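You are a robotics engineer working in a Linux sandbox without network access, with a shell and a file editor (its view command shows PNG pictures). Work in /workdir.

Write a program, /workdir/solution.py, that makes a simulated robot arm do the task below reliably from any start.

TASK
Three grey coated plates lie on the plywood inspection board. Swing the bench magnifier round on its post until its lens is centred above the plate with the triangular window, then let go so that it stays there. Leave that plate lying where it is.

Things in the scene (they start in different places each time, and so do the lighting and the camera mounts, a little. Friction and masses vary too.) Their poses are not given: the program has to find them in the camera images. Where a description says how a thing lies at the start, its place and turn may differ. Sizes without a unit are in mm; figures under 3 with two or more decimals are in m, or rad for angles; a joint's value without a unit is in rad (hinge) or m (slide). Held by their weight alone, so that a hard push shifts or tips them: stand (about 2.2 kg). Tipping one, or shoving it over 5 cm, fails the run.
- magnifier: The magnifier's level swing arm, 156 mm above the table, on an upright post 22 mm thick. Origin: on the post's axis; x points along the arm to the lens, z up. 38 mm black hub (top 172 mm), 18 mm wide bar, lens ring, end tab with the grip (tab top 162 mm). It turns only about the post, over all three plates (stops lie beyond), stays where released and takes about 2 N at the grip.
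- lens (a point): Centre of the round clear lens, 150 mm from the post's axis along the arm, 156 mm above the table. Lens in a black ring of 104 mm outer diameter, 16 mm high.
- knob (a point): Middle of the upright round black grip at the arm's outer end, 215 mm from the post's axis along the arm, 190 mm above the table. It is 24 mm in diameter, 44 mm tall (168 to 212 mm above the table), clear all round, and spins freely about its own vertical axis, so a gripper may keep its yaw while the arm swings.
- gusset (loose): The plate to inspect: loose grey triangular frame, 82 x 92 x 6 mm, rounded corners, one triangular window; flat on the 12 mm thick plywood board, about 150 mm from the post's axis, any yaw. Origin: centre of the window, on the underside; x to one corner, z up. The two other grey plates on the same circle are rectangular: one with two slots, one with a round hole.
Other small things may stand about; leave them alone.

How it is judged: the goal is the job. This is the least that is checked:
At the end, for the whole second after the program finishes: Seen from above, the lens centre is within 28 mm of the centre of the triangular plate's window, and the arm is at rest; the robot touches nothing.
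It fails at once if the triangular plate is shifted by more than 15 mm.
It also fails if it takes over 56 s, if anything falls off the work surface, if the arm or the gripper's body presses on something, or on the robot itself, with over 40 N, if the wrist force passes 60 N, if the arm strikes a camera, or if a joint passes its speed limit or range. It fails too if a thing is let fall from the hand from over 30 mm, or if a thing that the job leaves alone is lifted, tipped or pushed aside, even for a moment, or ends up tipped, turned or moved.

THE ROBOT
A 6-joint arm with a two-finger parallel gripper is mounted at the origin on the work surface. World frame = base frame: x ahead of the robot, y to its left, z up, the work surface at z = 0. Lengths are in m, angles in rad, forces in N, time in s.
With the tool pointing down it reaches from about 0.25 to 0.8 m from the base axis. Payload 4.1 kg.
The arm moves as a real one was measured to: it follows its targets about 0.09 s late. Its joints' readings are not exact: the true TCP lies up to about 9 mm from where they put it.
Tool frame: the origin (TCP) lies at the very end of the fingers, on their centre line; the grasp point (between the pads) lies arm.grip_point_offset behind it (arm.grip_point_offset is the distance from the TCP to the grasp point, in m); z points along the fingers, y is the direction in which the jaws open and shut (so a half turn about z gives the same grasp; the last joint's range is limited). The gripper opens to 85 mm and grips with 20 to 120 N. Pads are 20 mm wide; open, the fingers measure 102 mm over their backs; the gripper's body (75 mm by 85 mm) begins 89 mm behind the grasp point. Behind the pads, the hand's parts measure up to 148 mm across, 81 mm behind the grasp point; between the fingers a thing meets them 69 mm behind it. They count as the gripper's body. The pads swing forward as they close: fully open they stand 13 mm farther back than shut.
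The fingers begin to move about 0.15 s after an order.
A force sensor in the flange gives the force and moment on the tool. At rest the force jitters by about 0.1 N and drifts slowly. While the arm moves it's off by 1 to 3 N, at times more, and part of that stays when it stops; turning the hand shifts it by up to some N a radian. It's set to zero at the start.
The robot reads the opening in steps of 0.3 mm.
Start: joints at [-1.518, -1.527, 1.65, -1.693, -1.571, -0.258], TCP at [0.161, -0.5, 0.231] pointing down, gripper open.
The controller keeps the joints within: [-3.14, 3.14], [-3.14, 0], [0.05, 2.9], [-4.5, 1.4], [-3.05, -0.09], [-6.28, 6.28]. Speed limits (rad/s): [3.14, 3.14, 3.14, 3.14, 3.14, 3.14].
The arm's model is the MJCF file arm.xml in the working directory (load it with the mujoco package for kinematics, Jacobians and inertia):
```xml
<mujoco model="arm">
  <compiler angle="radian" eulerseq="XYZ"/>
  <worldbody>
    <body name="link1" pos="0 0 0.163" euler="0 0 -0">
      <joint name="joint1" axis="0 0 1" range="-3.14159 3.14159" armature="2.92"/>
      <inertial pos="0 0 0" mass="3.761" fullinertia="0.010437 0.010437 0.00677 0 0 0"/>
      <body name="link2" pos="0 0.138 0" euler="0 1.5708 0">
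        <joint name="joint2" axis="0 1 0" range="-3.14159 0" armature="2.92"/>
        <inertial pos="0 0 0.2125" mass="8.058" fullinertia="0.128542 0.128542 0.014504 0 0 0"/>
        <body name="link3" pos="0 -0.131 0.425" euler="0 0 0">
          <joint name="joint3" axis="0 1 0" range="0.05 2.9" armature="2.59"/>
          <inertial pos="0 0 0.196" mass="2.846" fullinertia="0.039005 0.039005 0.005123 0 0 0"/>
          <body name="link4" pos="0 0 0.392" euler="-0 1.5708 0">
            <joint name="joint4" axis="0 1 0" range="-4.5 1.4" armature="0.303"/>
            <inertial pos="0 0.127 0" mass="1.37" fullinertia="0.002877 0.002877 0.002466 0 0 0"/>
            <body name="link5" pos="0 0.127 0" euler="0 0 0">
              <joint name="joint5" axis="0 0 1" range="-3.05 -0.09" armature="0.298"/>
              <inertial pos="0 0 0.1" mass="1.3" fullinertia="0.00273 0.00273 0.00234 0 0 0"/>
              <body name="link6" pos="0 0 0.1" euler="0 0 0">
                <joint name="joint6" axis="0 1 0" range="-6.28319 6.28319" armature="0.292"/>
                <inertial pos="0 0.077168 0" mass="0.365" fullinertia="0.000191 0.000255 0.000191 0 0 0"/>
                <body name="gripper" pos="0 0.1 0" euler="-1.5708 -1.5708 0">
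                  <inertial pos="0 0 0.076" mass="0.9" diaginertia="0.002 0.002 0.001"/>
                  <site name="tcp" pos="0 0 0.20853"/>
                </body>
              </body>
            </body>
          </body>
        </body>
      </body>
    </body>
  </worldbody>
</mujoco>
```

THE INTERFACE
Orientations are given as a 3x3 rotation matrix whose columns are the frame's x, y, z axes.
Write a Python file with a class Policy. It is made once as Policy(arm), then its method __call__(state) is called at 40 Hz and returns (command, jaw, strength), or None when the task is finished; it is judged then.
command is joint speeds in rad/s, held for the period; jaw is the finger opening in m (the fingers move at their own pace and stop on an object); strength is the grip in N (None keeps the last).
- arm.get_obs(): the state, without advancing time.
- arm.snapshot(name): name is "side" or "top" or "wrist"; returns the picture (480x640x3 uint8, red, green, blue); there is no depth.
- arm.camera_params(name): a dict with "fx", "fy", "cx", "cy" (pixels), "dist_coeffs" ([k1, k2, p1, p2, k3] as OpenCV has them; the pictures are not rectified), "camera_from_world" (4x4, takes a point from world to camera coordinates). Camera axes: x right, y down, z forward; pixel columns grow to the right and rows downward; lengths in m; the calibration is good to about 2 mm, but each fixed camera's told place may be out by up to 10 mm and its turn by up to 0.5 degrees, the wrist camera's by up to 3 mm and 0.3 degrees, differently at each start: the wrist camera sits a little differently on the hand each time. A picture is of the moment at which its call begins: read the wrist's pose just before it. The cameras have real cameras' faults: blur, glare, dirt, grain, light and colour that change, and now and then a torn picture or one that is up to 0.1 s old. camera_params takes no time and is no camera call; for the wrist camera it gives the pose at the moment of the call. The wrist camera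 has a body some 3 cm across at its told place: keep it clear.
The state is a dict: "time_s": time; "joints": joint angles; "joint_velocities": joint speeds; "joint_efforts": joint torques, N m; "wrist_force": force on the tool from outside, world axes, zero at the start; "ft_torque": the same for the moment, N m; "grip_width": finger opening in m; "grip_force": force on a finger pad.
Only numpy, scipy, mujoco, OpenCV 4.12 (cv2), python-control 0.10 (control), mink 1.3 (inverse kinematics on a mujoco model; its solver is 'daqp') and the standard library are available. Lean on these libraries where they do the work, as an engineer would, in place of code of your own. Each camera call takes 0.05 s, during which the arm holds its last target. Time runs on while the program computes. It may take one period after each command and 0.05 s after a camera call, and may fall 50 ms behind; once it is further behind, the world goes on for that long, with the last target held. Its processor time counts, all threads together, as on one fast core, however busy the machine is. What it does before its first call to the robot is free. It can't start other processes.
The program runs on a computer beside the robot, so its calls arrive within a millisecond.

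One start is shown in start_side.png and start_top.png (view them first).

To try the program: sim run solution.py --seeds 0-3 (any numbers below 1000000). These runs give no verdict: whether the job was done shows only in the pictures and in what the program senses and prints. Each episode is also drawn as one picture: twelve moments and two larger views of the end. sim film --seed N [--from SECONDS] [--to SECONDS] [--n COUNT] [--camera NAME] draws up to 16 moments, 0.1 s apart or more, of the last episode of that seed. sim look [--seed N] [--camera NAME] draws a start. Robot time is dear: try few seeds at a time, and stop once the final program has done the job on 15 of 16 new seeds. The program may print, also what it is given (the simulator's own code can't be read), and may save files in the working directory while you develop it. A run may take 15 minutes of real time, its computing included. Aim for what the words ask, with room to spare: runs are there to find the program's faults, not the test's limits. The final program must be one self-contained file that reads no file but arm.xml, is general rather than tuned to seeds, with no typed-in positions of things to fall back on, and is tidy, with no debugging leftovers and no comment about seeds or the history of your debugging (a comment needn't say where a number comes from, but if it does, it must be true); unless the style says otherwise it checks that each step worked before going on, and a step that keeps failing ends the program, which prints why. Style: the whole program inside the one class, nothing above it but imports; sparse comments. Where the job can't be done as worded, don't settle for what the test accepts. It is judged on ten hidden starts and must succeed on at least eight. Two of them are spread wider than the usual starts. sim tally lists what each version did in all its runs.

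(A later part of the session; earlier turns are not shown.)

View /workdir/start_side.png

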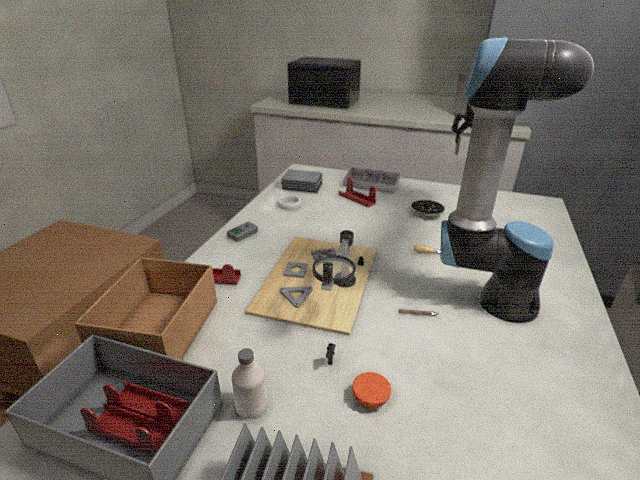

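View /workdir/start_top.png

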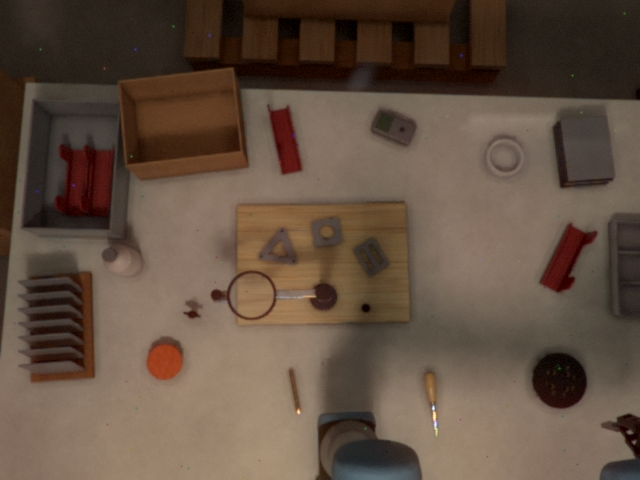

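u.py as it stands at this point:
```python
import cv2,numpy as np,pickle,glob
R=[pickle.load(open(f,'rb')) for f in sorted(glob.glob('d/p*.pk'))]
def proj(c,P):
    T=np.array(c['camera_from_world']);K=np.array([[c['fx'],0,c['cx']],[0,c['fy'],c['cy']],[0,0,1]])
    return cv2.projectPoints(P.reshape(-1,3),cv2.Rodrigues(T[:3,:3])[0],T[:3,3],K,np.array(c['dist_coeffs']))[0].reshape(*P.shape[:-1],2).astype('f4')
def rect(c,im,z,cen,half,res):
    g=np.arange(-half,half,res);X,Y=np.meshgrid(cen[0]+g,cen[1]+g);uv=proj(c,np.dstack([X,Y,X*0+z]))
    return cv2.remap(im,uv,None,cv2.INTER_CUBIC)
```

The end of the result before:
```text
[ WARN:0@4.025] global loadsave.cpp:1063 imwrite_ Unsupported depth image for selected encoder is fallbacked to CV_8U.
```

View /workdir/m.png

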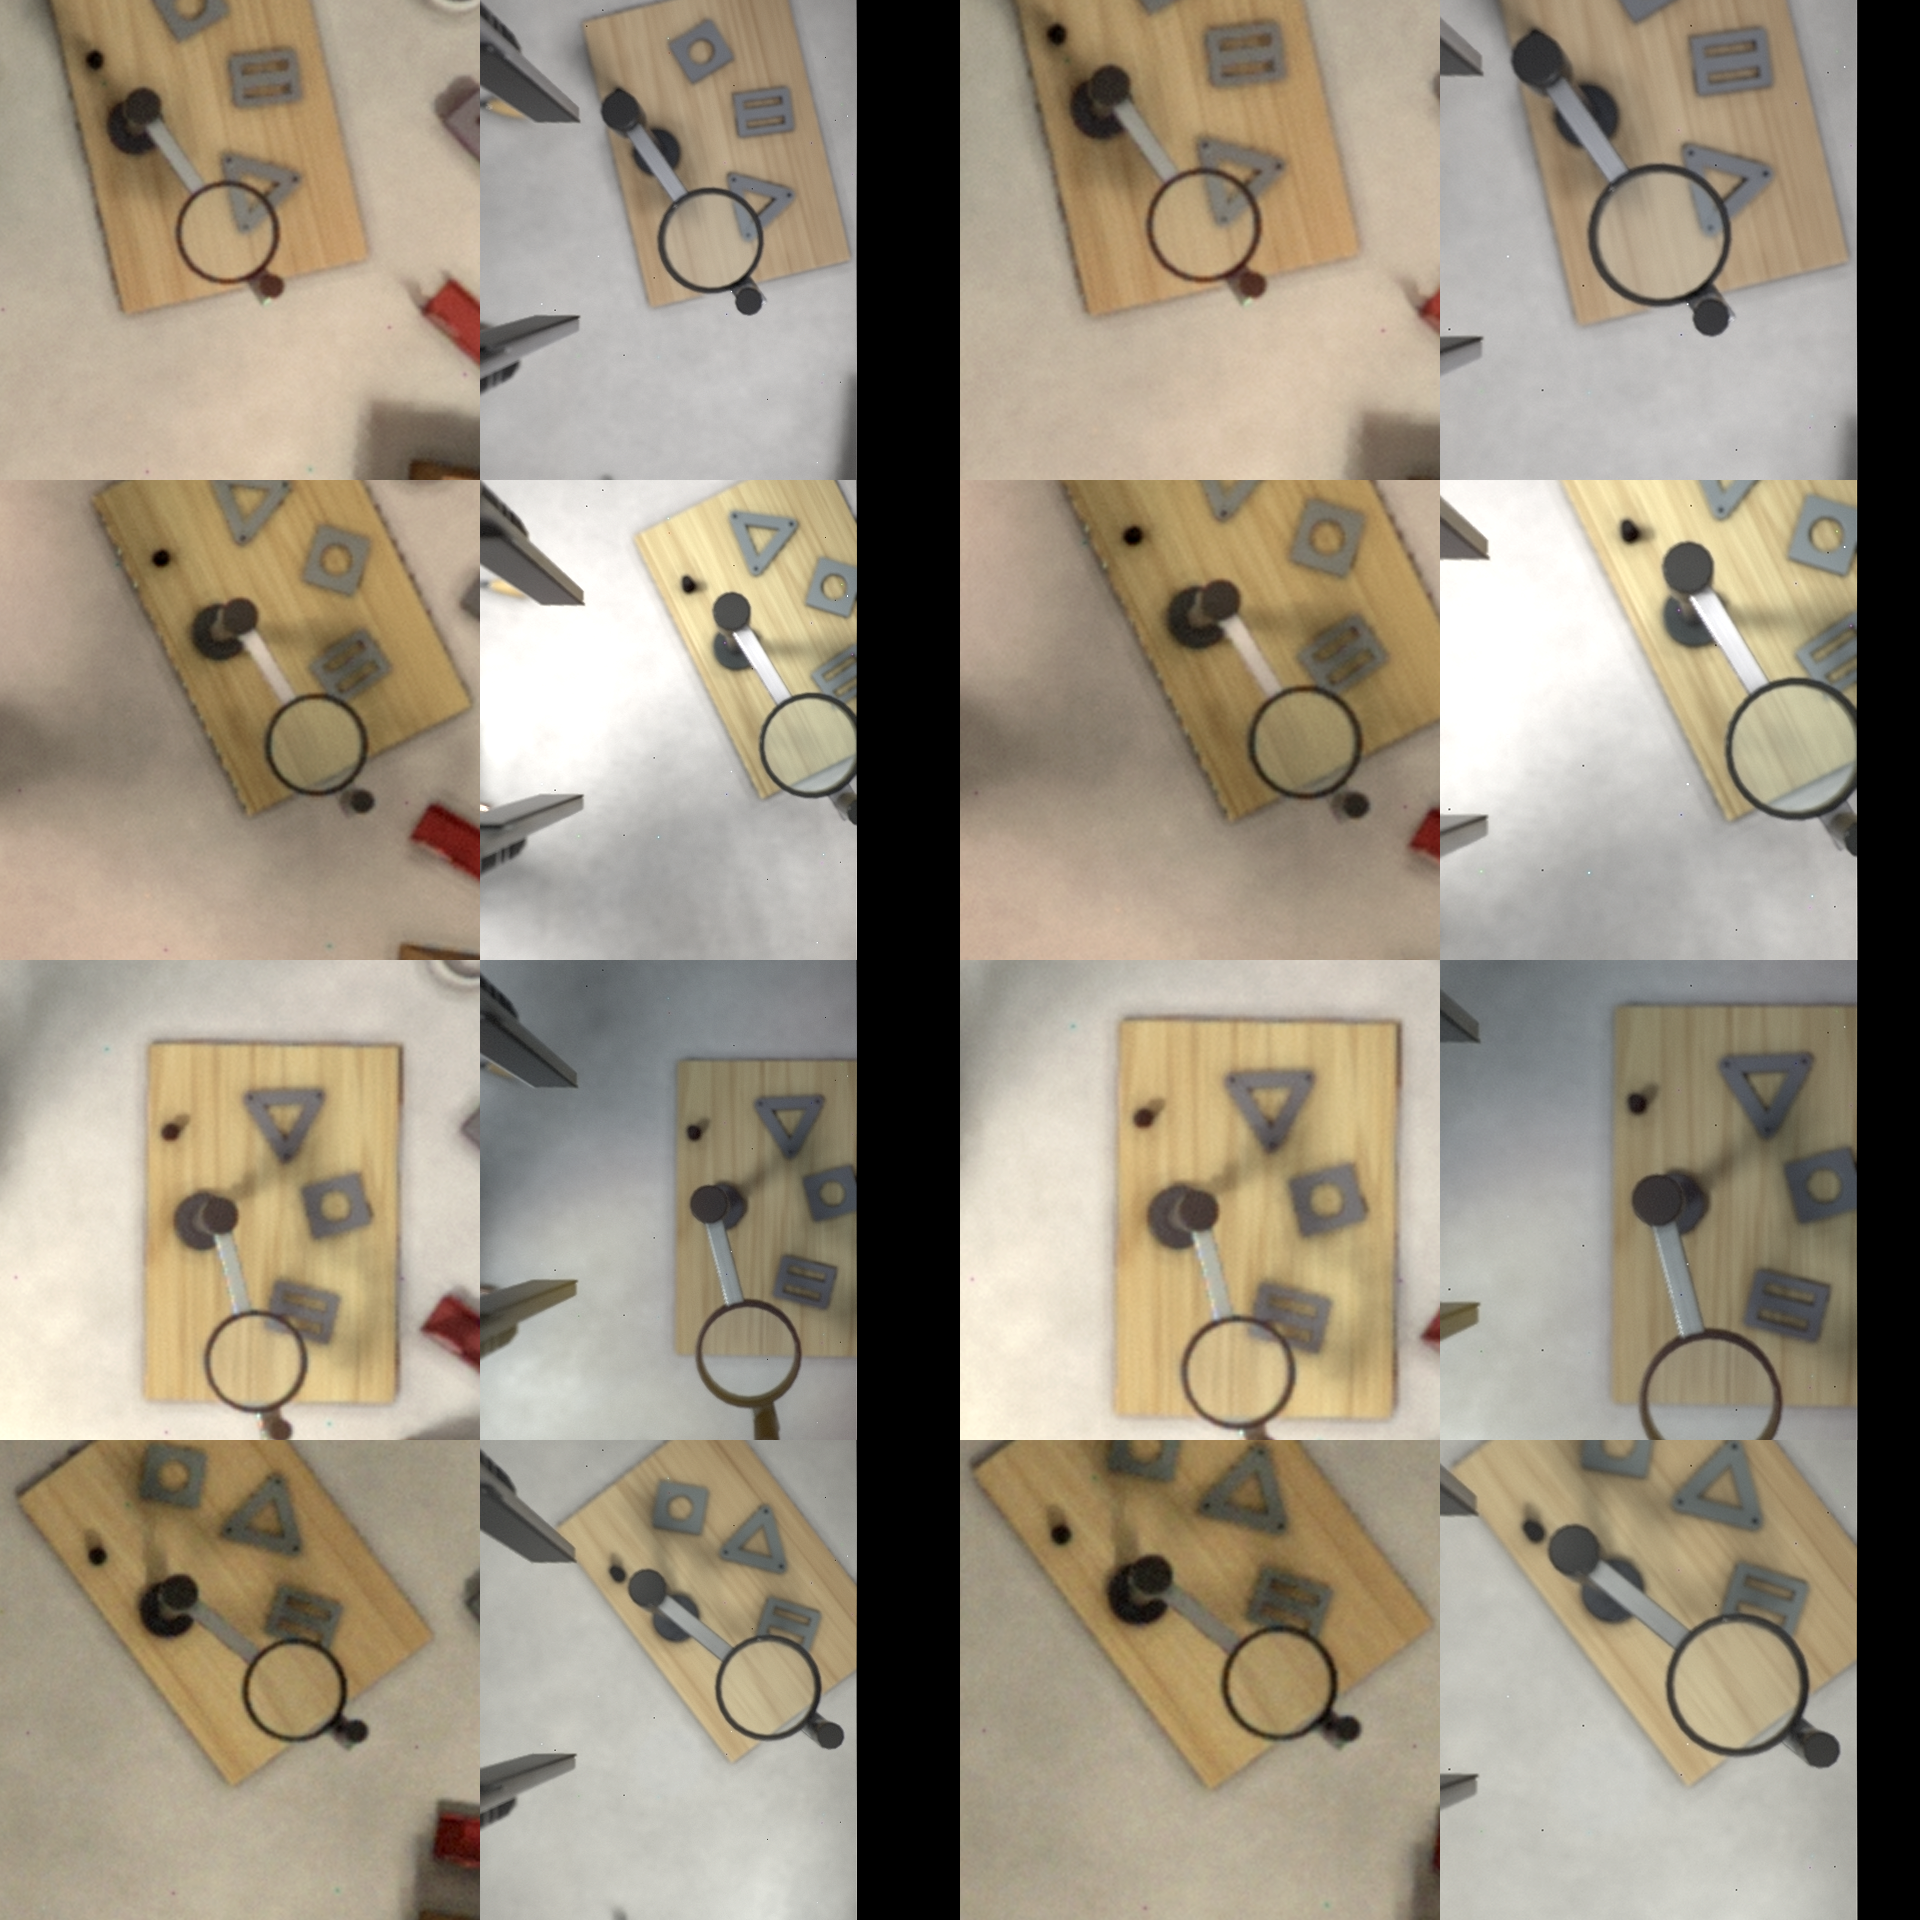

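```bash
cd /workdir; cat > solution.py <<'E'
import cv2
import mink
import mujoco
import numpy as np
from scipy.optimize import least_squares


class Policy:
    """Swings the magnifier over the plate with the triangular window.

    The top camera finds things roughly and the wrist camera measures them. The knob is led
    round between slightly slack jaws, so that it can slide along the pads and an error in
    the arc does not drag the stand. A magnifier pose is (post x, post y, arm angle, dz),
    dz being its height error in the robot's own frame.
    """

    class Failure(Exception):
        pass

    DT = 0.025
    TIME_LIMIT = 56.0

    LENS_REACH, KNOB_REACH = 0.150, 0.215
    RING_Z, RING_RIDGE_RADIUS, PLATE_Z = 0.156, 0.049, 0.017
    # Black upright cylinders: distance from the post, radius, top height.
    RING = (LENS_REACH, 0.052, 0.164)
    HUB = (0.0, 0.019, 0.172)
    KNOB = (KNOB_REACH, 0.012, 0.212)
    PLATE_INRADIUS, PLATE_CORNER, WINDOW_INRADIUS = 0.030, 0.008, 0.014

    VIEW_Z, HOVER_Z, GRIP_Z = 0.32, 0.245, 0.181
    JAW_OPEN, JAW_SLACK, GRIP_FORCE = 0.085, 0.002, 20.0
    FORCE_LIMIT = 8.0
    AIM_TOLERANCE = 0.005

    def __init__(self, arm):
        cv2.setNumThreads(1)
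        self.arm = arm
        model = mujoco.MjModel.from_xml_path("arm.xml")
        self.config = mink.Configuration(model)
        self.task = mink.FrameTask("tcp", "site", position_cost=1.0, orientation_cost=0.5)
        speeds = {model.joint(i).name: 2.2 for i in range(model.njnt)}
        self.limits = [mink.ConfigurationLimit(model), mink.VelocityLimit(model, speeds)]
        self.templates = [self.plate_template(a) for a in np.radians(np.arange(0, 120, 6))]
        self.jaw = self.JAW_OPEN
        self.state = arm.get_obs()

        position, rotation = self.measured_tcp()
        self.pose = np.append(position, np.arctan2(rotation[1, 0], rotation[0, 0]))
        camera = self.camera_position(arm.camera_params("wrist"))
        self.camera_in_tool = rotation.T @ (camera - position)
        self.steps = self.job()

    def __call__(self, state):
        self.state = state
        try:
            return next(self.steps), self.jaw, self.GRIP_FORCE
        except StopIteration:
            return None
        except self.Failure as why:
            print(f"Stopped: {why}")
            return None

    # ---- The job

    def job(self):
        pose, plate = self.locate_from_top()
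        plate = yield from self.measure_plate(pose, plate)
        pose = yield from self.measure_magnifier(pose)
        trim = 0.0
        for attempt in range(4):
            turn = self.turn_to(pose, plate)
            if attempt and self.state["time_s"] + 11 + 3 * abs(turn) > self.TIME_LIMIT:
                break
            goal = pose + [0, 0, turn + trim, 0]
            swung = yield from self.swing(pose, goal[2])
            pose = yield from self.measure_magnifier(goal if swung else self.pose_under_hand(pose))
            if not swung:
                continue
            plate = yield from self.measure_plate(pose, plate)
            error = self.turn_to(pose, plate)
            miss = np.linalg.norm(self.along(pose, self.LENS_REACH) - plate)
            print(f"Lens centre is {miss * 1000:.1f} mm from the window's centre.")
            if abs(error) * self.LENS_REACH < self.AIM_TOLERANCE:
                print("Done.")
                return
            # A small error comes from calibration and would repeat; a large one is a slip.
            if abs(error) < 0.1:
                trim += error
        raise self.Failure("the lens could not be centred over the plate")

    def locate_from_top(self):
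        for _ in range(4):
            view = self.look("top")
            pose = self.find_magnifier(view, np.zeros(2), 0.9)
            if pose is not None:
                return pose, self.find_plate(view, pose)[0]
        raise self.Failure("the top camera does not see the magnifier")

    def measure_magnifier(self, guess):
        lens = self.along(guess, self.LENS_REACH)
        for shift in ((0, 0), (-0.03, 0), (0, 0.03)):
            yield from self.camera_over(lens + shift, guess)
            view = self.look("wrist")
            pose = self.find_magnifier(view, lens, 0.16, guess[2])
            if pose is not None:
                pose, support = self.fit_magnifier(view, pose)
                if support > 0.5 and abs(pose[3]) < 0.02:
                    return pose
        raise self.Failure("the wrist camera cannot measure the magnifier")

    def measure_plate(self, pose, guess):
        bearing = pose[2] + self.turn_to(pose, guess)
        for offset in (0.0, 0.3, -0.3, 1.1, -1.1, 2.0, -2.0):
            spot = pose[:2] + self.LENS_REACH * self.unit(bearing + offset)
            yield from self.camera_over(spot, pose)
            plate, match = self.find_plate(self.look("wrist"), pose)
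            if match > 0.72:
                return plate
        raise self.Failure("no plate with a triangular window is seen round the post")

    def swing(self, pose, angle):
        """Leads the knob round to the angle and lets go; returns whether it got there."""
        def knob_at(a, z):
            return np.array([*(pose[:2] + self.KNOB_REACH * self.unit(a)), z + pose[3], a])

        start, turn = pose[2], angle - pose[2]
        yield from self.move(knob_at(start, self.HOVER_Z))
        ok = yield from self.move(knob_at(start, self.GRIP_Z), speed=0.06, guarded=True)
        if ok:
            ok = yield from self.take_knob()
        if ok:
            ok = yield from self.follow(lambda s: knob_at(start + s * turn, self.GRIP_Z),
                                        1.0 + 2.6 * abs(turn), guarded=True)
        yield from self.set_jaw(self.JAW_OPEN)
        if self.state["grip_width"] < 0.07:
            raise self.Failure("the gripper does not open")
        yield from self.move(np.array([*self.pose[:2], self.HOVER_Z + pose[3], self.pose[3]]))
        return ok

    def take_knob(self):
        diameter = 2 * self.KNOB[1]
        yield from self.set_jaw(diameter + 0.012)
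        yield from self.set_jaw(diameter - 0.006)
        width = self.state["grip_width"]
        if abs(width - diameter) > 0.003:
            print(f"The knob is not between the pads (opening {width * 1000:.1f} mm).")
            return False
        yield from self.set_jaw(width + self.JAW_SLACK)
        return True

    def pose_under_hand(self, pose):
        return np.array([pose[0], pose[1], self.pose[3], pose[3]])

    # ---- Motion; a hand pose is (x, y, z, yaw) with the fingers pointing down

    def camera_over(self, spot, pose):
        """Puts the wrist camera above the spot, the magnifier lying across its picture."""
        yaw = max(pose[2] - np.pi / 2, pose[2] + np.pi / 2,
                  key=lambda a: self.unit(a) @ self.along(pose, self.LENS_REACH))
        offset = self.down(yaw) @ self.camera_in_tool
        target = np.array([*(spot - offset[:2]), self.VIEW_Z, yaw])
        if np.abs(target - self.pose).max() > 0.02:
            yield from self.move(target)

    def move(self, target, speed=0.25, guarded=False):
        start, step = self.pose, target - self.pose
        duration = 0.4 + max(np.linalg.norm(step[:3]) / speed, abs(step[3]) / 1.2)
        return (yield from self.follow(lambda s: start + s * step, duration, guarded))

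    def follow(self, path, duration, guarded):
        """Runs along path(0..1); returns False if a guarded move meets a rise in force."""
        self.config.update(self.state["joints"])
        baseline = force = np.array(self.state["wrist_force"])
        count = int(np.ceil(duration / self.DT))
        for i in range(1, count + 1):
            self.pose = path(0.5 - 0.5 * np.cos(np.pi * i / count))
            self.task.set_target(mink.SE3.from_rotation_and_translation(
                mink.SO3.from_matrix(self.down(self.pose[3])), self.pose[:3]))
            speeds = mink.solve_ik(self.config, [self.task], self.DT, "daqp",
                                   damping=1e-6, limits=self.limits)
            self.config.integrate_inplace(speeds, self.DT)
            yield speeds
            # The slow baseline takes out the sensor's drift.
            force = force + 0.5 * (self.state["wrist_force"] - force)
            baseline = baseline + 0.01 * (force - baseline)
            if guarded and np.linalg.norm(force - baseline) > self.FORCE_LIMIT:
                print("The hand met resistance.")
                yield from self.wait(0.3)
                return False
        yield from self.wait(0.3)
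        if np.linalg.norm(self.measured_tcp()[0] - self.pose[:3]) > 0.005:
            raise self.Failure(f"the hand cannot reach {self.pose[:3].round(3)}")
        return True

    def set_jaw(self, opening):
        self.jaw = opening
        yield from self.wait(0.3)
        for _ in range(20):
            before = self.state["grip_width"]
            yield from self.wait(0.1)
            if abs(self.state["grip_width"] - before) < 0.0004:
                return

    def wait(self, duration):
        for _ in range(round(duration / self.DT)):
            yield np.zeros(6)

    def measured_tcp(self):
        self.config.update(self.state["joints"])
        tcp = self.config.get_transform_frame_to_world("tcp", "site")
        return tcp.translation(), tcp.rotation().as_matrix()

    # ---- Vision; a view is (camera parameters, picture)

    def look(self, name):
        """The median of three pictures drops a torn one and some of the grain."""
        camera = self.arm.camera_params(name)
        a, b, c = (self.arm.snapshot(name) for _ in range(3))
        median = np.maximum(np.minimum(a, b), np.minimum(np.maximum(a, b), c))
        return camera, median.astype(np.float32)

    def find_magnifier(self, view, centre, half, angle=None):
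        """Rough pose: a thin dark ring with a dark hub and a dark knob on opposite sides."""
        pitch = 0.0025
        grid = self.grid(centre, half, pitch, self.RING_Z)
        shade = np.log(self.sample(view, grid).mean(-1) + 8)
        ridge = cv2.morphologyEx(shade, cv2.MORPH_BLACKHAT, np.ones((7, 7), np.uint8))
        ridge = np.minimum(ridge, 0.4) / 0.4
        radius = np.hypot(*np.mgrid[-26:27, -26:27]) * pitch
        off_ring = np.abs(radius - self.RING_RIDGE_RADIUS)
        on, beside = off_ring < 0.002, (off_ring > 0.008) & (off_ring < 0.013)
        score = cv2.filter2D(ridge, -1, on / on.sum() - beside / beside.sum())
        best = np.unravel_index(score.argmax(), score.shape)
        if score[best] < 0.35:
            return None
        lens = grid[best][:2]

        angles = np.radians(np.arange(-180, 180.0))
        if angle is not None:
            angles = angle + np.radians(np.arange(-35, 36.0))
        rim = self.unit(np.linspace(0, 2 * np.pi, 12, endpoint=False))
        lightness = 0
        for reach, size, top in (self.HUB, self.KNOB):
            disc = size * np.vstack([0.4 * rim, 0.8 * rim])
            xy = lens + (reach - self.LENS_REACH) * self.unit(angles)[:, None] + disc
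            grey = self.sample(view, self.at_height(xy, top)).mean(-1)
            lightness = lightness + np.log(grey + 8).mean(1)
        angle = angles[lightness.argmin()]
        return np.array([*(lens - self.LENS_REACH * self.unit(angle)), angle, 0.0])

    def fit_magnifier(self, view, pose):
        """Fits the top rims of ring, hub and knob; returns the pose and the worst one's support."""
        eye = self.camera_position(view[0])
        for search in (0.010, 0.004, 0.003):
            rims = [(part, self.find_rim(view, pose, part, search))
                    for part in (self.RING, self.HUB, self.KNOB)]

            def gaps(p):
                out = []
                for (reach, radius, top), points in rims:
                    rays = points - eye
                    xy = eye[:2] + rays[:, :2] * (top + p[3] - eye[2]) / rays[:, 2:]
                    out.append(np.linalg.norm(xy - self.along(p, reach), axis=1) - radius)
                return out

            pose = least_squares(lambda p: 1000 * np.concatenate(gaps(p)), pose, loss="cauchy",
                                 f_scale=search * 200, x_scale=[1, 1, 5, 1]).x
        return pose, min(np.mean(np.abs(g) < 0.0012) for g in gaps(pose))

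    def find_rim(self, view, pose, part, search):
        """Dark-to-light edge points on the part of a top rim that stands against the background."""
        reach, radius, top = part
        centre = self.along(pose, reach)
        normals = self.unit(np.linspace(0, 2 * np.pi, 60, endpoint=False))
        from_eye = centre + radius * normals - self.camera_position(view[0])[:2]
        normals = normals[(normals * from_eye).sum(1) > 0]
        radii = radius + np.arange(-search, search, 0.00025)
        points = self.at_height(centre + normals[:, None] * radii[:, None], top + pose[3])
        grey = cv2.GaussianBlur(self.sample(view, points).mean(-1), (9, 1), 2)
        return points[np.arange(len(points)), np.gradient(grey, axis=1).argmax(1)]

    def find_plate(self, view, pose):
        """Centre of the best grey-on-wood triangular frame round the post, and its correlation."""
        grid = self.grid(pose[:2], 0.25, 0.002, self.PLATE_Z + pose[3])
        rgb = cv2.GaussianBlur(self.sample(view, grid), (0, 0), 0.7) + 8
        grey = np.log(2 * rgb[..., 2] / (rgb[..., 0] + rgb[..., 1]))
        score = np.max([cv2.matchTemplate(grey, shape, cv2.TM_CCOEFF_NORMED, mask=mask)
                        for shape, mask in self.templates], axis=0)
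        margin = len(self.templates[0][0]) // 2
        centres = grid[margin:-margin, margin:-margin, :2]
        off_circle = np.abs(np.linalg.norm(centres - pose[:2], axis=-1) - self.LENS_REACH)
        # Where the picture is flat the correlation is undefined.
        score[(off_circle > 0.035) | ~(np.abs(score) < 1)] = 0
        best = np.unravel_index(score.argmax(), score.shape)
        near = np.linalg.norm(centres - centres[best], axis=-1) < 0.007
        weights = np.maximum(score[near] - score[best] + 0.1, 0)
        return np.average(centres[near], axis=0, weights=weights), score[best]

    def plate_template(self, yaw):
        xy = self.grid(np.zeros(2), 0.060, 0.002, 0)[..., :2]
        corners = self.unit(yaw + np.radians([0, 120, 240]))
        to_side = (xy @ -corners.T).max(-1)
        to_corner = (xy @ corners.T).max(-1)
        outside = np.maximum(to_side - self.PLATE_INRADIUS,
                             to_corner - 2 * self.PLATE_INRADIUS + self.PLATE_CORNER)
        distance = np.maximum(outside, self.WINDOW_INRADIUS - to_side)
        shape = np.clip(0.5 - distance / 0.005, 0, 1)
        return shape.astype(np.float32), (outside < 0.012).astype(np.float32)

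    @staticmethod
    def sample(view, points):
        """The picture's colours at a 2-D array of world points."""
        camera, picture = view
        transform = np.asarray(camera["camera_from_world"])
        local = points @ transform[:3, :3].T + transform[:3, 3]
        x, y = local[..., 0] / local[..., 2], local[..., 1] / local[..., 2]
        k1, k2, p1, p2, k3 = camera["dist_coeffs"]
        r2 = np.minimum(x * x + y * y, 1.5)
        gain = 1 + r2 * (k1 + r2 * (k2 + r2 * k3))
        u = camera["cx"] + camera["fx"] * (x * gain + 2 * p1 * x * y + p2 * (r2 + 2 * x * x))
        v = camera["cy"] + camera["fy"] * (y * gain + 2 * p2 * x * y + p1 * (r2 + 2 * y * y))
        return cv2.remap(picture, u.astype(np.float32), v.astype(np.float32), cv2.INTER_LINEAR,
                         borderValue=(128, 128, 128))

    # ---- Geometry

    def turn_to(self, pose, point):
        dx, dy = point - pose[:2]
        return (np.arctan2(dy, dx) - pose[2] + np.pi) % (2 * np.pi) - np.pi

    def along(self, pose, reach):
        return pose[:2] + reach * self.unit(pose[2])

    def grid(self, centre, half, pitch, z):
        count = round(half / pitch)
        ticks = pitch * np.arange(-count, count + 1)
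        return self.at_height(centre + np.dstack(np.meshgrid(ticks, ticks)), z)

    @staticmethod
    def at_height(xy, z):
        return np.dstack([xy, np.full(xy.shape[:2], z)])

    @staticmethod
    def camera_position(camera):
        return np.linalg.inv(camera["camera_from_world"])[:3, 3]

    @staticmethod
    def unit(angle):
        return np.stack([np.cos(angle), np.sin(angle)], axis=-1)

    @staticmethod
    def down(yaw):
        c, s = np.cos(yaw), np.sin(yaw)
        return np.array([[c, s, 0], [s, -c, 0], [0, 0, -1]])
E
cat > off.py <<'E'
from u import *
import time
from solution import Policy
np.set_printoptions(precision=4,suppress=True)
P=Policy.__new__(Policy); P.templates=[P.plate_template(a) for a in np.radians(np.arange(0,120,6))]
cv2.setNumThreads(1)
for r in R:
    v=(r[0][1],np.median([x[2] for x in r[:3]],0).astype('f4'))
    t=time.time();p=P.find_magnifier(v,np.zeros(2),.9);t1=time.time();pl=P.find_plate(v,p);print('top',p,pl,t1-t,time.time()-t1)
    for k in (4,5,6):
        v=(r[k][1],r[k][2].astype('f4'))
        t=time.time();q=P.find_magnifier(v,P.along(p,.15),.16,p[2])
        if q is None: print(None);continue
        f,s=P.fit_magnifier(v,q);t=time.time()-t;pl=P.find_plate(v,f);print('  w',q,f,round(s,2),pl,np.linalg.norm(pl[0]-f[:2]).round(4),round(t,2))
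E
python off.py
```

```text
top [ 0.4415 -0.1304  0.9599  0.    ] (array([ 0.5746, -0.0631]), np.float32(0.89418405)) 0.3511526584625244 0.29981207847595215
  w [ 0.444  -0.1229  0.9599  0.    ] [ 0.4456 -0.1233  0.9683  0.0006] 0.91 (array([ 0.581 , -0.0554]), np.float32(0.9180203)) 0.1514 0.06
  w [ 0.444  -0.1229  0.9599  0.    ] [ 0.4457 -0.1232  0.9685  0.0005] 0.88 (array([ 0.5811, -0.0554]), np.float32(0.9176292)) 0.1514 0.05
  w [ 0.4483 -0.1283  0.9948  0.    ] [ 0.4462 -0.1237  0.981   0.0052] 0.6 (array([ 0.5785, -0.0548]), np.float32(0.72476363)) 0.1491 0.1
top [ 0.5355 -0.1022  1.0123  0.    ] (array([ 0.5689, -0.2496]), np.float32(0.9374803)) 0.28853559494018555 0.27592897415161133
  w [ 0.5527 -0.1036  1.0297  0.    ] [ 0.5517 -0.106   1.0512 -0.0073] 0.34 (array([ 0.5872, -0.2575]), np.float32(0.9620358)) 0.1556 0.08
  w [ 0.5527 -0.1036  1.0297  0.    ] [ 0.5517 -0.1059  1.0502 -0.007 ] 0.36 (array([ 0.5872, -0.2574]), np.float32(0.9621371)) 0.1556 0.1
  w [ 0.5527 -0.1061  1.0297  0.    ] [ 0.5512 -0.1033  1.0182 -0.0009] 0.87 (array([ 0.5857, -0.2537]), np.float32(0.66243297)) 0.1543 0.06
top [0.5187 0.0145 1.3265 0.    ] (array([ 0.61  , -0.0989]), np.float32(0.94104284)) 0.2847113609313965 0.32471466064453125
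  w [0.5312 0.007  1.3265 0.    ] [0.5312 0.0047 1.3255 0.0028] 0.95 (array([ 0.6252, -0.1143]), np.float32(0.9632567)) 0.1516 0.05
  w [0.5312 0.007  1.3265 0.    ] [0.5312 0.0047 1.3257 0.0028] 0.9 (array([ 0.6252, -0.1143]), np.float32(0.9632834)) 0.1516 0.05
  w [0.5312 0.002  1.3265 0.    ] [0.5286 0.0035 1.3211 0.0017] 0.94 (array([ 0.6232, -0.1165]), np.float32(0.96183735)) 0.1528 0.06
top [ 0.4801 -0.0864  0.6981  0.    ] (array([ 0.5891, -0.1849]), np.float32(0.9319351)) 0.2132425308227539 0.31590700149536133
  w [ 0.4726 -0.0889  0.6981  0.    ] [ 0.4713 -0.0877  0.689  -0.0002] 0.91 (array([ 0.5825, -0.1903]), np.float32(0.95834273)) 0.1513 0.05
  w [ 0.4726 -0.0889  0.6981  0.    ] [ 0.4714 -0.0877  0.6892 -0.0003] 1.0 (array([ 0.5825, -0.1904]), np.float32(0.95722795)) 0.1513 0.06
  w [ 0.5058 -0.1233  0.9948  0.    ] [ 0.5002 -0.1111  0.9735  0.011 ] 0.45 (array([ 0.5865, -0.189 ]), np.float32(0.53911746)) 0.1163 0.09
```

```bash
cd /workdir; python - <<'E'
s=open('solution.py').read()
s=s.replace("support > 0.5 and","support > 0.6 and")
s=s.replace("""        yaw = max(pose[2] - np.pi / 2, pose[2] + np.pi / 2,
                  key=lambda a: self.unit(a) @ self.along(pose, self.LENS_REACH))
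""","""        # Favour the camera on the outer side, for reach, and then the yaw the hand has.
        favoured = self.along(pose, self.LENS_REACH) + 0.2 * self.unit(self.pose[3])
        yaw = max(pose[2] - np.pi / 2, pose[2] + np.pi / 2, key=lambda a: self.unit(a) @ favoured)
""")
open('solution.py','w').write(s)
E
cat > tail.txt <<'E'

import pickle
Base=Policy
class Policy(Base):
    def __init__(s,arm):
        np.set_printoptions(precision=4,suppress=True); s.log=[]; s.views=[]; s.hand=[]
        super().__init__(arm)
    def look(s,n):
        v=super().look(n); s.views.append((n,v[0],v[1].astype('u1'))); return v
    def fit_magnifier(s,v,p):
        r=super().fit_magnifier(v,p); print(round(s.state['time_s'],1),'fit',r[0],round(r[1],2)); return r
    def find_plate(s,v,p):
        r=super().find_plate(v,p); print('plate',r[0],round(float(r[1]),2),'r',np.linalg.norm(r[0]-p[:2]).round(4)); return r
    def follow(s,path,d,guarded):
        if guarded and s.jaw<.05: s.hand.append(s.arm.snapshot('wrist'))
        n=len(s.log); r=yield from super().follow(path,d,guarded)
        if guarded:
            L=np.array(s.log[n:]); print('guarded dF',np.linalg.norm(L[:,1:4]-L[0,1:4],axis=1).max().round(1),'w',L[:,4].min(),L[:,4].max())
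        if guarded and s.jaw<.05: s.hand.append(s.arm.snapshot('wrist'))
        return r
    def __call__(s,st):
        s.log.append([st['time_s'],*st['wrist_force'],st['grip_width'],st['grip_force'],*s.pose])
        r=super().__call__(st)
        if r is None:
            k=int(s.views[0][2].sum())%100000; print('id',k)
            pickle.dump((s.log,s.views,s.hand),open(f'd/r{k}.pk','wb'))
        return r
E
cat solution.py tail.txt > dbg.py; sim run dbg.py --seeds 1-3
```

```text
seed 1: ran (22.87 s, 0.05 s of it while the program computed)
  peaks (forces smoothed over 0.04 s; joint_speed as a share of its limit): {'wrist_N': 3.26, 'joint_speed': 0.47}
  printed:
    plate [ 0.61   -0.0989] 0.94 r 0.1456
    plate [ 0.6259 -0.1139] 0.97 r 0.1672
    5.0 fit [0.5288 0.0064 1.322  0.0009] 0.75
    guarded dF 1.7 w 0.084915 0.084915
    guarded dF 8.1 w 0.024642 0.024642
    21.3 fit [ 0.5312  0.0024 -0.8929  0.0005] 0.97
    plate [ 0.6258 -0.1164] 0.96 r 0.1518
    Lens centre is 2.0 mm from the window's centre.
    Done.
    id 75397
seed 2: ran (20.47 s, 0.07 s of it while the program computed)
  peaks (forces smoothed over 0.04 s; joint_speed as a share of its limit): {'wrist_N': 3.42, 'joint_speed': 0.48}
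  printed:
    plate [ 0.5891 -0.1849] 0.93 r 0.1469
    plate [ 0.5825 -0.1863] 0.97 r 0.1431
    4.7 fit [ 0.4694 -0.0836  0.6906 -0.0005] 0.82
    guarded dF 1.7 w 0.084915 0.084915
    guarded dF 5.1 w 0.024642 0.024642
    18.9 fit [ 0.4762 -0.0902 -0.7468 -0.0015] 0.94
    plate [ 0.5871 -0.1923] 0.95 r 0.1509
    Lens centre is 0.9 mm from the window's centre.
    Done.
    id 61755
seed 3: ran (17.92 s, 0.17 s of it while the program computed)
  peaks (forces smoothed over 0.04 s; joint_speed as a share of its limit): {'wrist_N': 3.94, 'joint_speed': 0.45}
  printed:
    plate [ 0.5746 -0.0631] 0.89 r 0.1491
    plate [ 0.5813 -0.0544] 0.94 r 0.1591
    4.5 fit [ 0.4451 -0.1228  0.9681  0.0016] 0.76
    guarded dF 1.5 w 0.084915 0.084915
    guarded dF 4.1 w 0.024642 0.024642
    16.3 fit [ 0.4451 -0.1217  0.4585  0.0007] 0.94
    plate [ 0.5811 -0.0535] 0.96 r 0.1521
    Lens centre is 2.3 mm from the window's centre.
    Done.
    id 64200
seed 1 drawn, picture: /workdir/pics/film_8_1.png
seed 2 drawn, picture: /workdir/pics/film_8_2.png
seed 3 drawn, picture: /workdir/pics/film_8_3.png
3 run
```

```bash
cd /workdir; cat > pl.py <<'E'
import pickle,sys,numpy as np,cv2
np.set_printoptions(precision=4,suppress=True,linewidth=150)
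rows=[]
for k in sys.argv[1:]:
    L,V,H=pickle.load(open(f'd/r{k}.pk','rb'));L=np.array(L)
    print(k)
    i=np.where(L[:,4]<.08)[0]
    for r in L[i[0]:i[-1]:10]:
        a=r[9];c,s=np.cos(a),np.sin(a)
        print('%.2f rad %.1f tan %.1f z %.1f w %.1f gf %.1f yaw %.2f'%(r[0],r[1]*c+r[2]*s,-r[1]*s+r[2]*c,r[3],r[4]*1e3,r[5],a))
    rows.append(np.hstack([H[0],H[1],V[-1][2]]))
cv2.imwrite('m.png',np.vstack(rows)[...,::-1])
E
python pl.py 75397 61755
```

View /workdir/m.png

View /workdir/pics/film_8_2.png

```text
75397
9.20 rad 7.0 tan 4.8 z 0.2 w 78.9 gf 0.0 yaw 1.32
9.45 rad 6.9 tan 4.8 z 0.6 w 41.6 gf 0.0 yaw 1.32
9.70 rad 7.0 tan 4.9 z 0.6 w 36.0 gf 0.0 yaw 1.32
9.95 rad 6.5 tan 6.0 z 2.2 w 22.6 gf 21.3 yaw 1.32
10.20 rad 6.9 tan 4.2 z 0.4 w 24.6 gf 0.2 yaw 1.32
10.50 rad 6.8 tan 4.6 z 0.3 w 24.6 gf 0.1 yaw 1.32
10.75 rad 6.9 tan 6.5 z 0.7 w 24.6 gf 0.9 yaw 1.31
11.00 rad 6.1 tan 6.8 z 1.0 w 24.6 gf 0.9 yaw 1.29
11.25 rad 6.7 tan 7.0 z 1.4 w 24.6 gf 0.9 yaw 1.25
11.50 rad 6.0 tan 7.5 z 1.1 w 24.6 gf 1.0 yaw 1.19
11.75 rad 5.9 tan 7.4 z 2.1 w 24.6 gf 1.0 yaw 1.13
12.00 rad 5.4 tan 6.6 z 1.5 w 24.6 gf 1.0 yaw 1.05
12.25 rad 5.9 tan 8.6 z 2.2 w 24.6 gf 1.0 yaw 0.96
12.50 rad 4.7 tan 9.0 z 3.4 w 24.6 gf 1.1 yaw 0.86
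12.75 rad 3.2 tan 8.3 z 3.2 w 24.6 gf 1.1 yaw 0.75
13.00 rad 3.3 tan 7.7 z 3.2 w 24.6 gf 1.1 yaw 0.63
13.25 rad 5.2 tan 8.9 z 2.7 w 24.6 gf 1.1 yaw 0.51
13.50 rad 2.3 tan 8.9 z 2.3 w 24.6 gf 1.1 yaw 0.39
13.75 rad 3.4 tan 7.6 z 2.9 w 24.6 gf 1.1 yaw 0.26
14.00 rad 1.8 tan 7.6 z 2.5 w 24.6 gf 1.1 yaw 0.13
14.25 rad 1.2 tan 7.0 z 4.0 w 24.6 gf 1.1 yaw 0.00
14.50 rad 0.0 tan 8.8 z 0.8 w 24.6 gf 1.1 yaw -0.12
14.75 rad 1.1 tan 7.0 z 1.6 w 24.6 gf 1.1 yaw -0.24
15.00 rad 1.5 tan 6.1 z 2.5 w 24.6 gf 1.1 yaw -0.35
15.25 rad 0.2 tan 6.2 z 0.6 w 24.6 gf 1.1 yaw -0.46
15.50 rad 0.6 tan 6.0 z 0.5 w 24.6 gf 1.0 yaw -0.56
15.75 rad -0.6 tan 6.0 z -0.8 w 24.6 gf 1.0 yaw -0.64
16.00 rad 0.9 tan 4.5 z 0.5 w 24.6 gf 1.0 yaw -0.72
16.25 rad -0.6 tan 4.7 z -0.7 w 24.6 gf 1.0 yaw -0.78
16.50 rad -0.2 tan 4.0 z -0.6 w 24.6 gf 0.9 yaw -0.83
16.75 rad -0.7 tan 3.9 z 0.3 w 24.6 gf 0.9 yaw -0.86
17.00 rad -0.3 tan 3.8 z 0.1 w 24.6 gf 0.9 yaw -0.89
17.25 rad -0.3 tan 4.0 z -0.4 w 24.6 gf 0.8 yaw -0.89
17.50 rad -0.3 tan 4.0 z -0.3 w 24.6 gf 0.8 yaw -0.89
17.80 rad -0.7 tan 2.1 z -0.0 w 34.3 gf 0.0 yaw -0.89
18.05 rad -0.5 tan 2.3 z 0.4 w 71.9 gf 0.0 yaw -0.89
61755
8.85 rad 0.6 tan 2.3 z 0.1 w 78.9 gf 0.0 yaw 0.69
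9.10 rad 0.6 tan 2.2 z 0.2 w 41.6 gf 0.0 yaw 0.69
9.35 rad 0.6 tan 2.2 z 0.2 w 36.0 gf 0.0 yaw 0.69
9.60 rad -0.3 tan 2.4 z 2.1 w 22.6 gf 21.3 yaw 0.69
9.85 rad 0.3 tan 2.0 z 0.4 w 24.6 gf 0.1 yaw 0.69
10.15 rad 0.3 tan 2.0 z 0.4 w 24.6 gf 0.1 yaw 0.69
10.40 rad -0.1 tan 4.5 z 0.6 w 24.6 gf 0.9 yaw 0.68
10.65 rad 1.0 tan 4.5 z 0.1 w 24.6 gf 0.9 yaw 0.64
10.90 rad 0.2 tan 4.6 z 1.8 w 24.6 gf 1.0 yaw 0.59
11.15 rad 0.2 tan 5.4 z 0.9 w 24.6 gf 1.0 yaw 0.52
11.40 rad -0.2 tan 4.3 z 2.2 w 24.6 gf 1.0 yaw 0.44
11.65 rad -0.2 tan 4.2 z 1.8 w 24.6 gf 1.1 yaw 0.34
11.90 rad -0.6 tan 4.5 z 3.4 w 24.6 gf 1.1 yaw 0.24
12.15 rad 0.3 tan 5.3 z 2.0 w 24.6 gf 1.1 yaw 0.12
12.40 rad -0.6 tan 5.1 z 3.2 w 24.6 gf 1.1 yaw 0.01
12.65 rad -0.4 tan 3.8 z 3.3 w 24.6 gf 1.1 yaw -0.11
12.90 rad -1.3 tan 4.4 z 2.4 w 24.6 gf 1.1 yaw -0.23
13.15 rad 0.4 tan 3.9 z 3.0 w 24.6 gf 1.1 yaw -0.34
13.40 rad -0.1 tan 3.6 z 2.1 w 24.6 gf 1.0 yaw -0.44
13.65 rad 0.3 tan 3.2 z 2.7 w 24.6 gf 1.0 yaw -0.53
13.90 rad 0.0 tan 3.6 z 2.4 w 24.6 gf 1.0 yaw -0.61
14.15 rad 0.5 tan 3.4 z 1.9 w 24.6 gf 0.9 yaw -0.67
14.40 rad 0.5 tan 2.7 z 0.9 w 24.6 gf 0.9 yaw -0.71
14.65 rad -0.2 tan 3.0 z 1.6 w 24.6 gf 0.9 yaw -0.73
14.90 rad -0.1 tan 2.7 z 1.2 w 24.6 gf 0.8 yaw -0.74
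15.20 rad -0.1 tan 2.8 z 1.1 w 24.6 gf 0.8 yaw -0.74
15.45 rad -0.1 tan 1.1 z 0.3 w 42.0 gf 0.0 yaw -0.74
```

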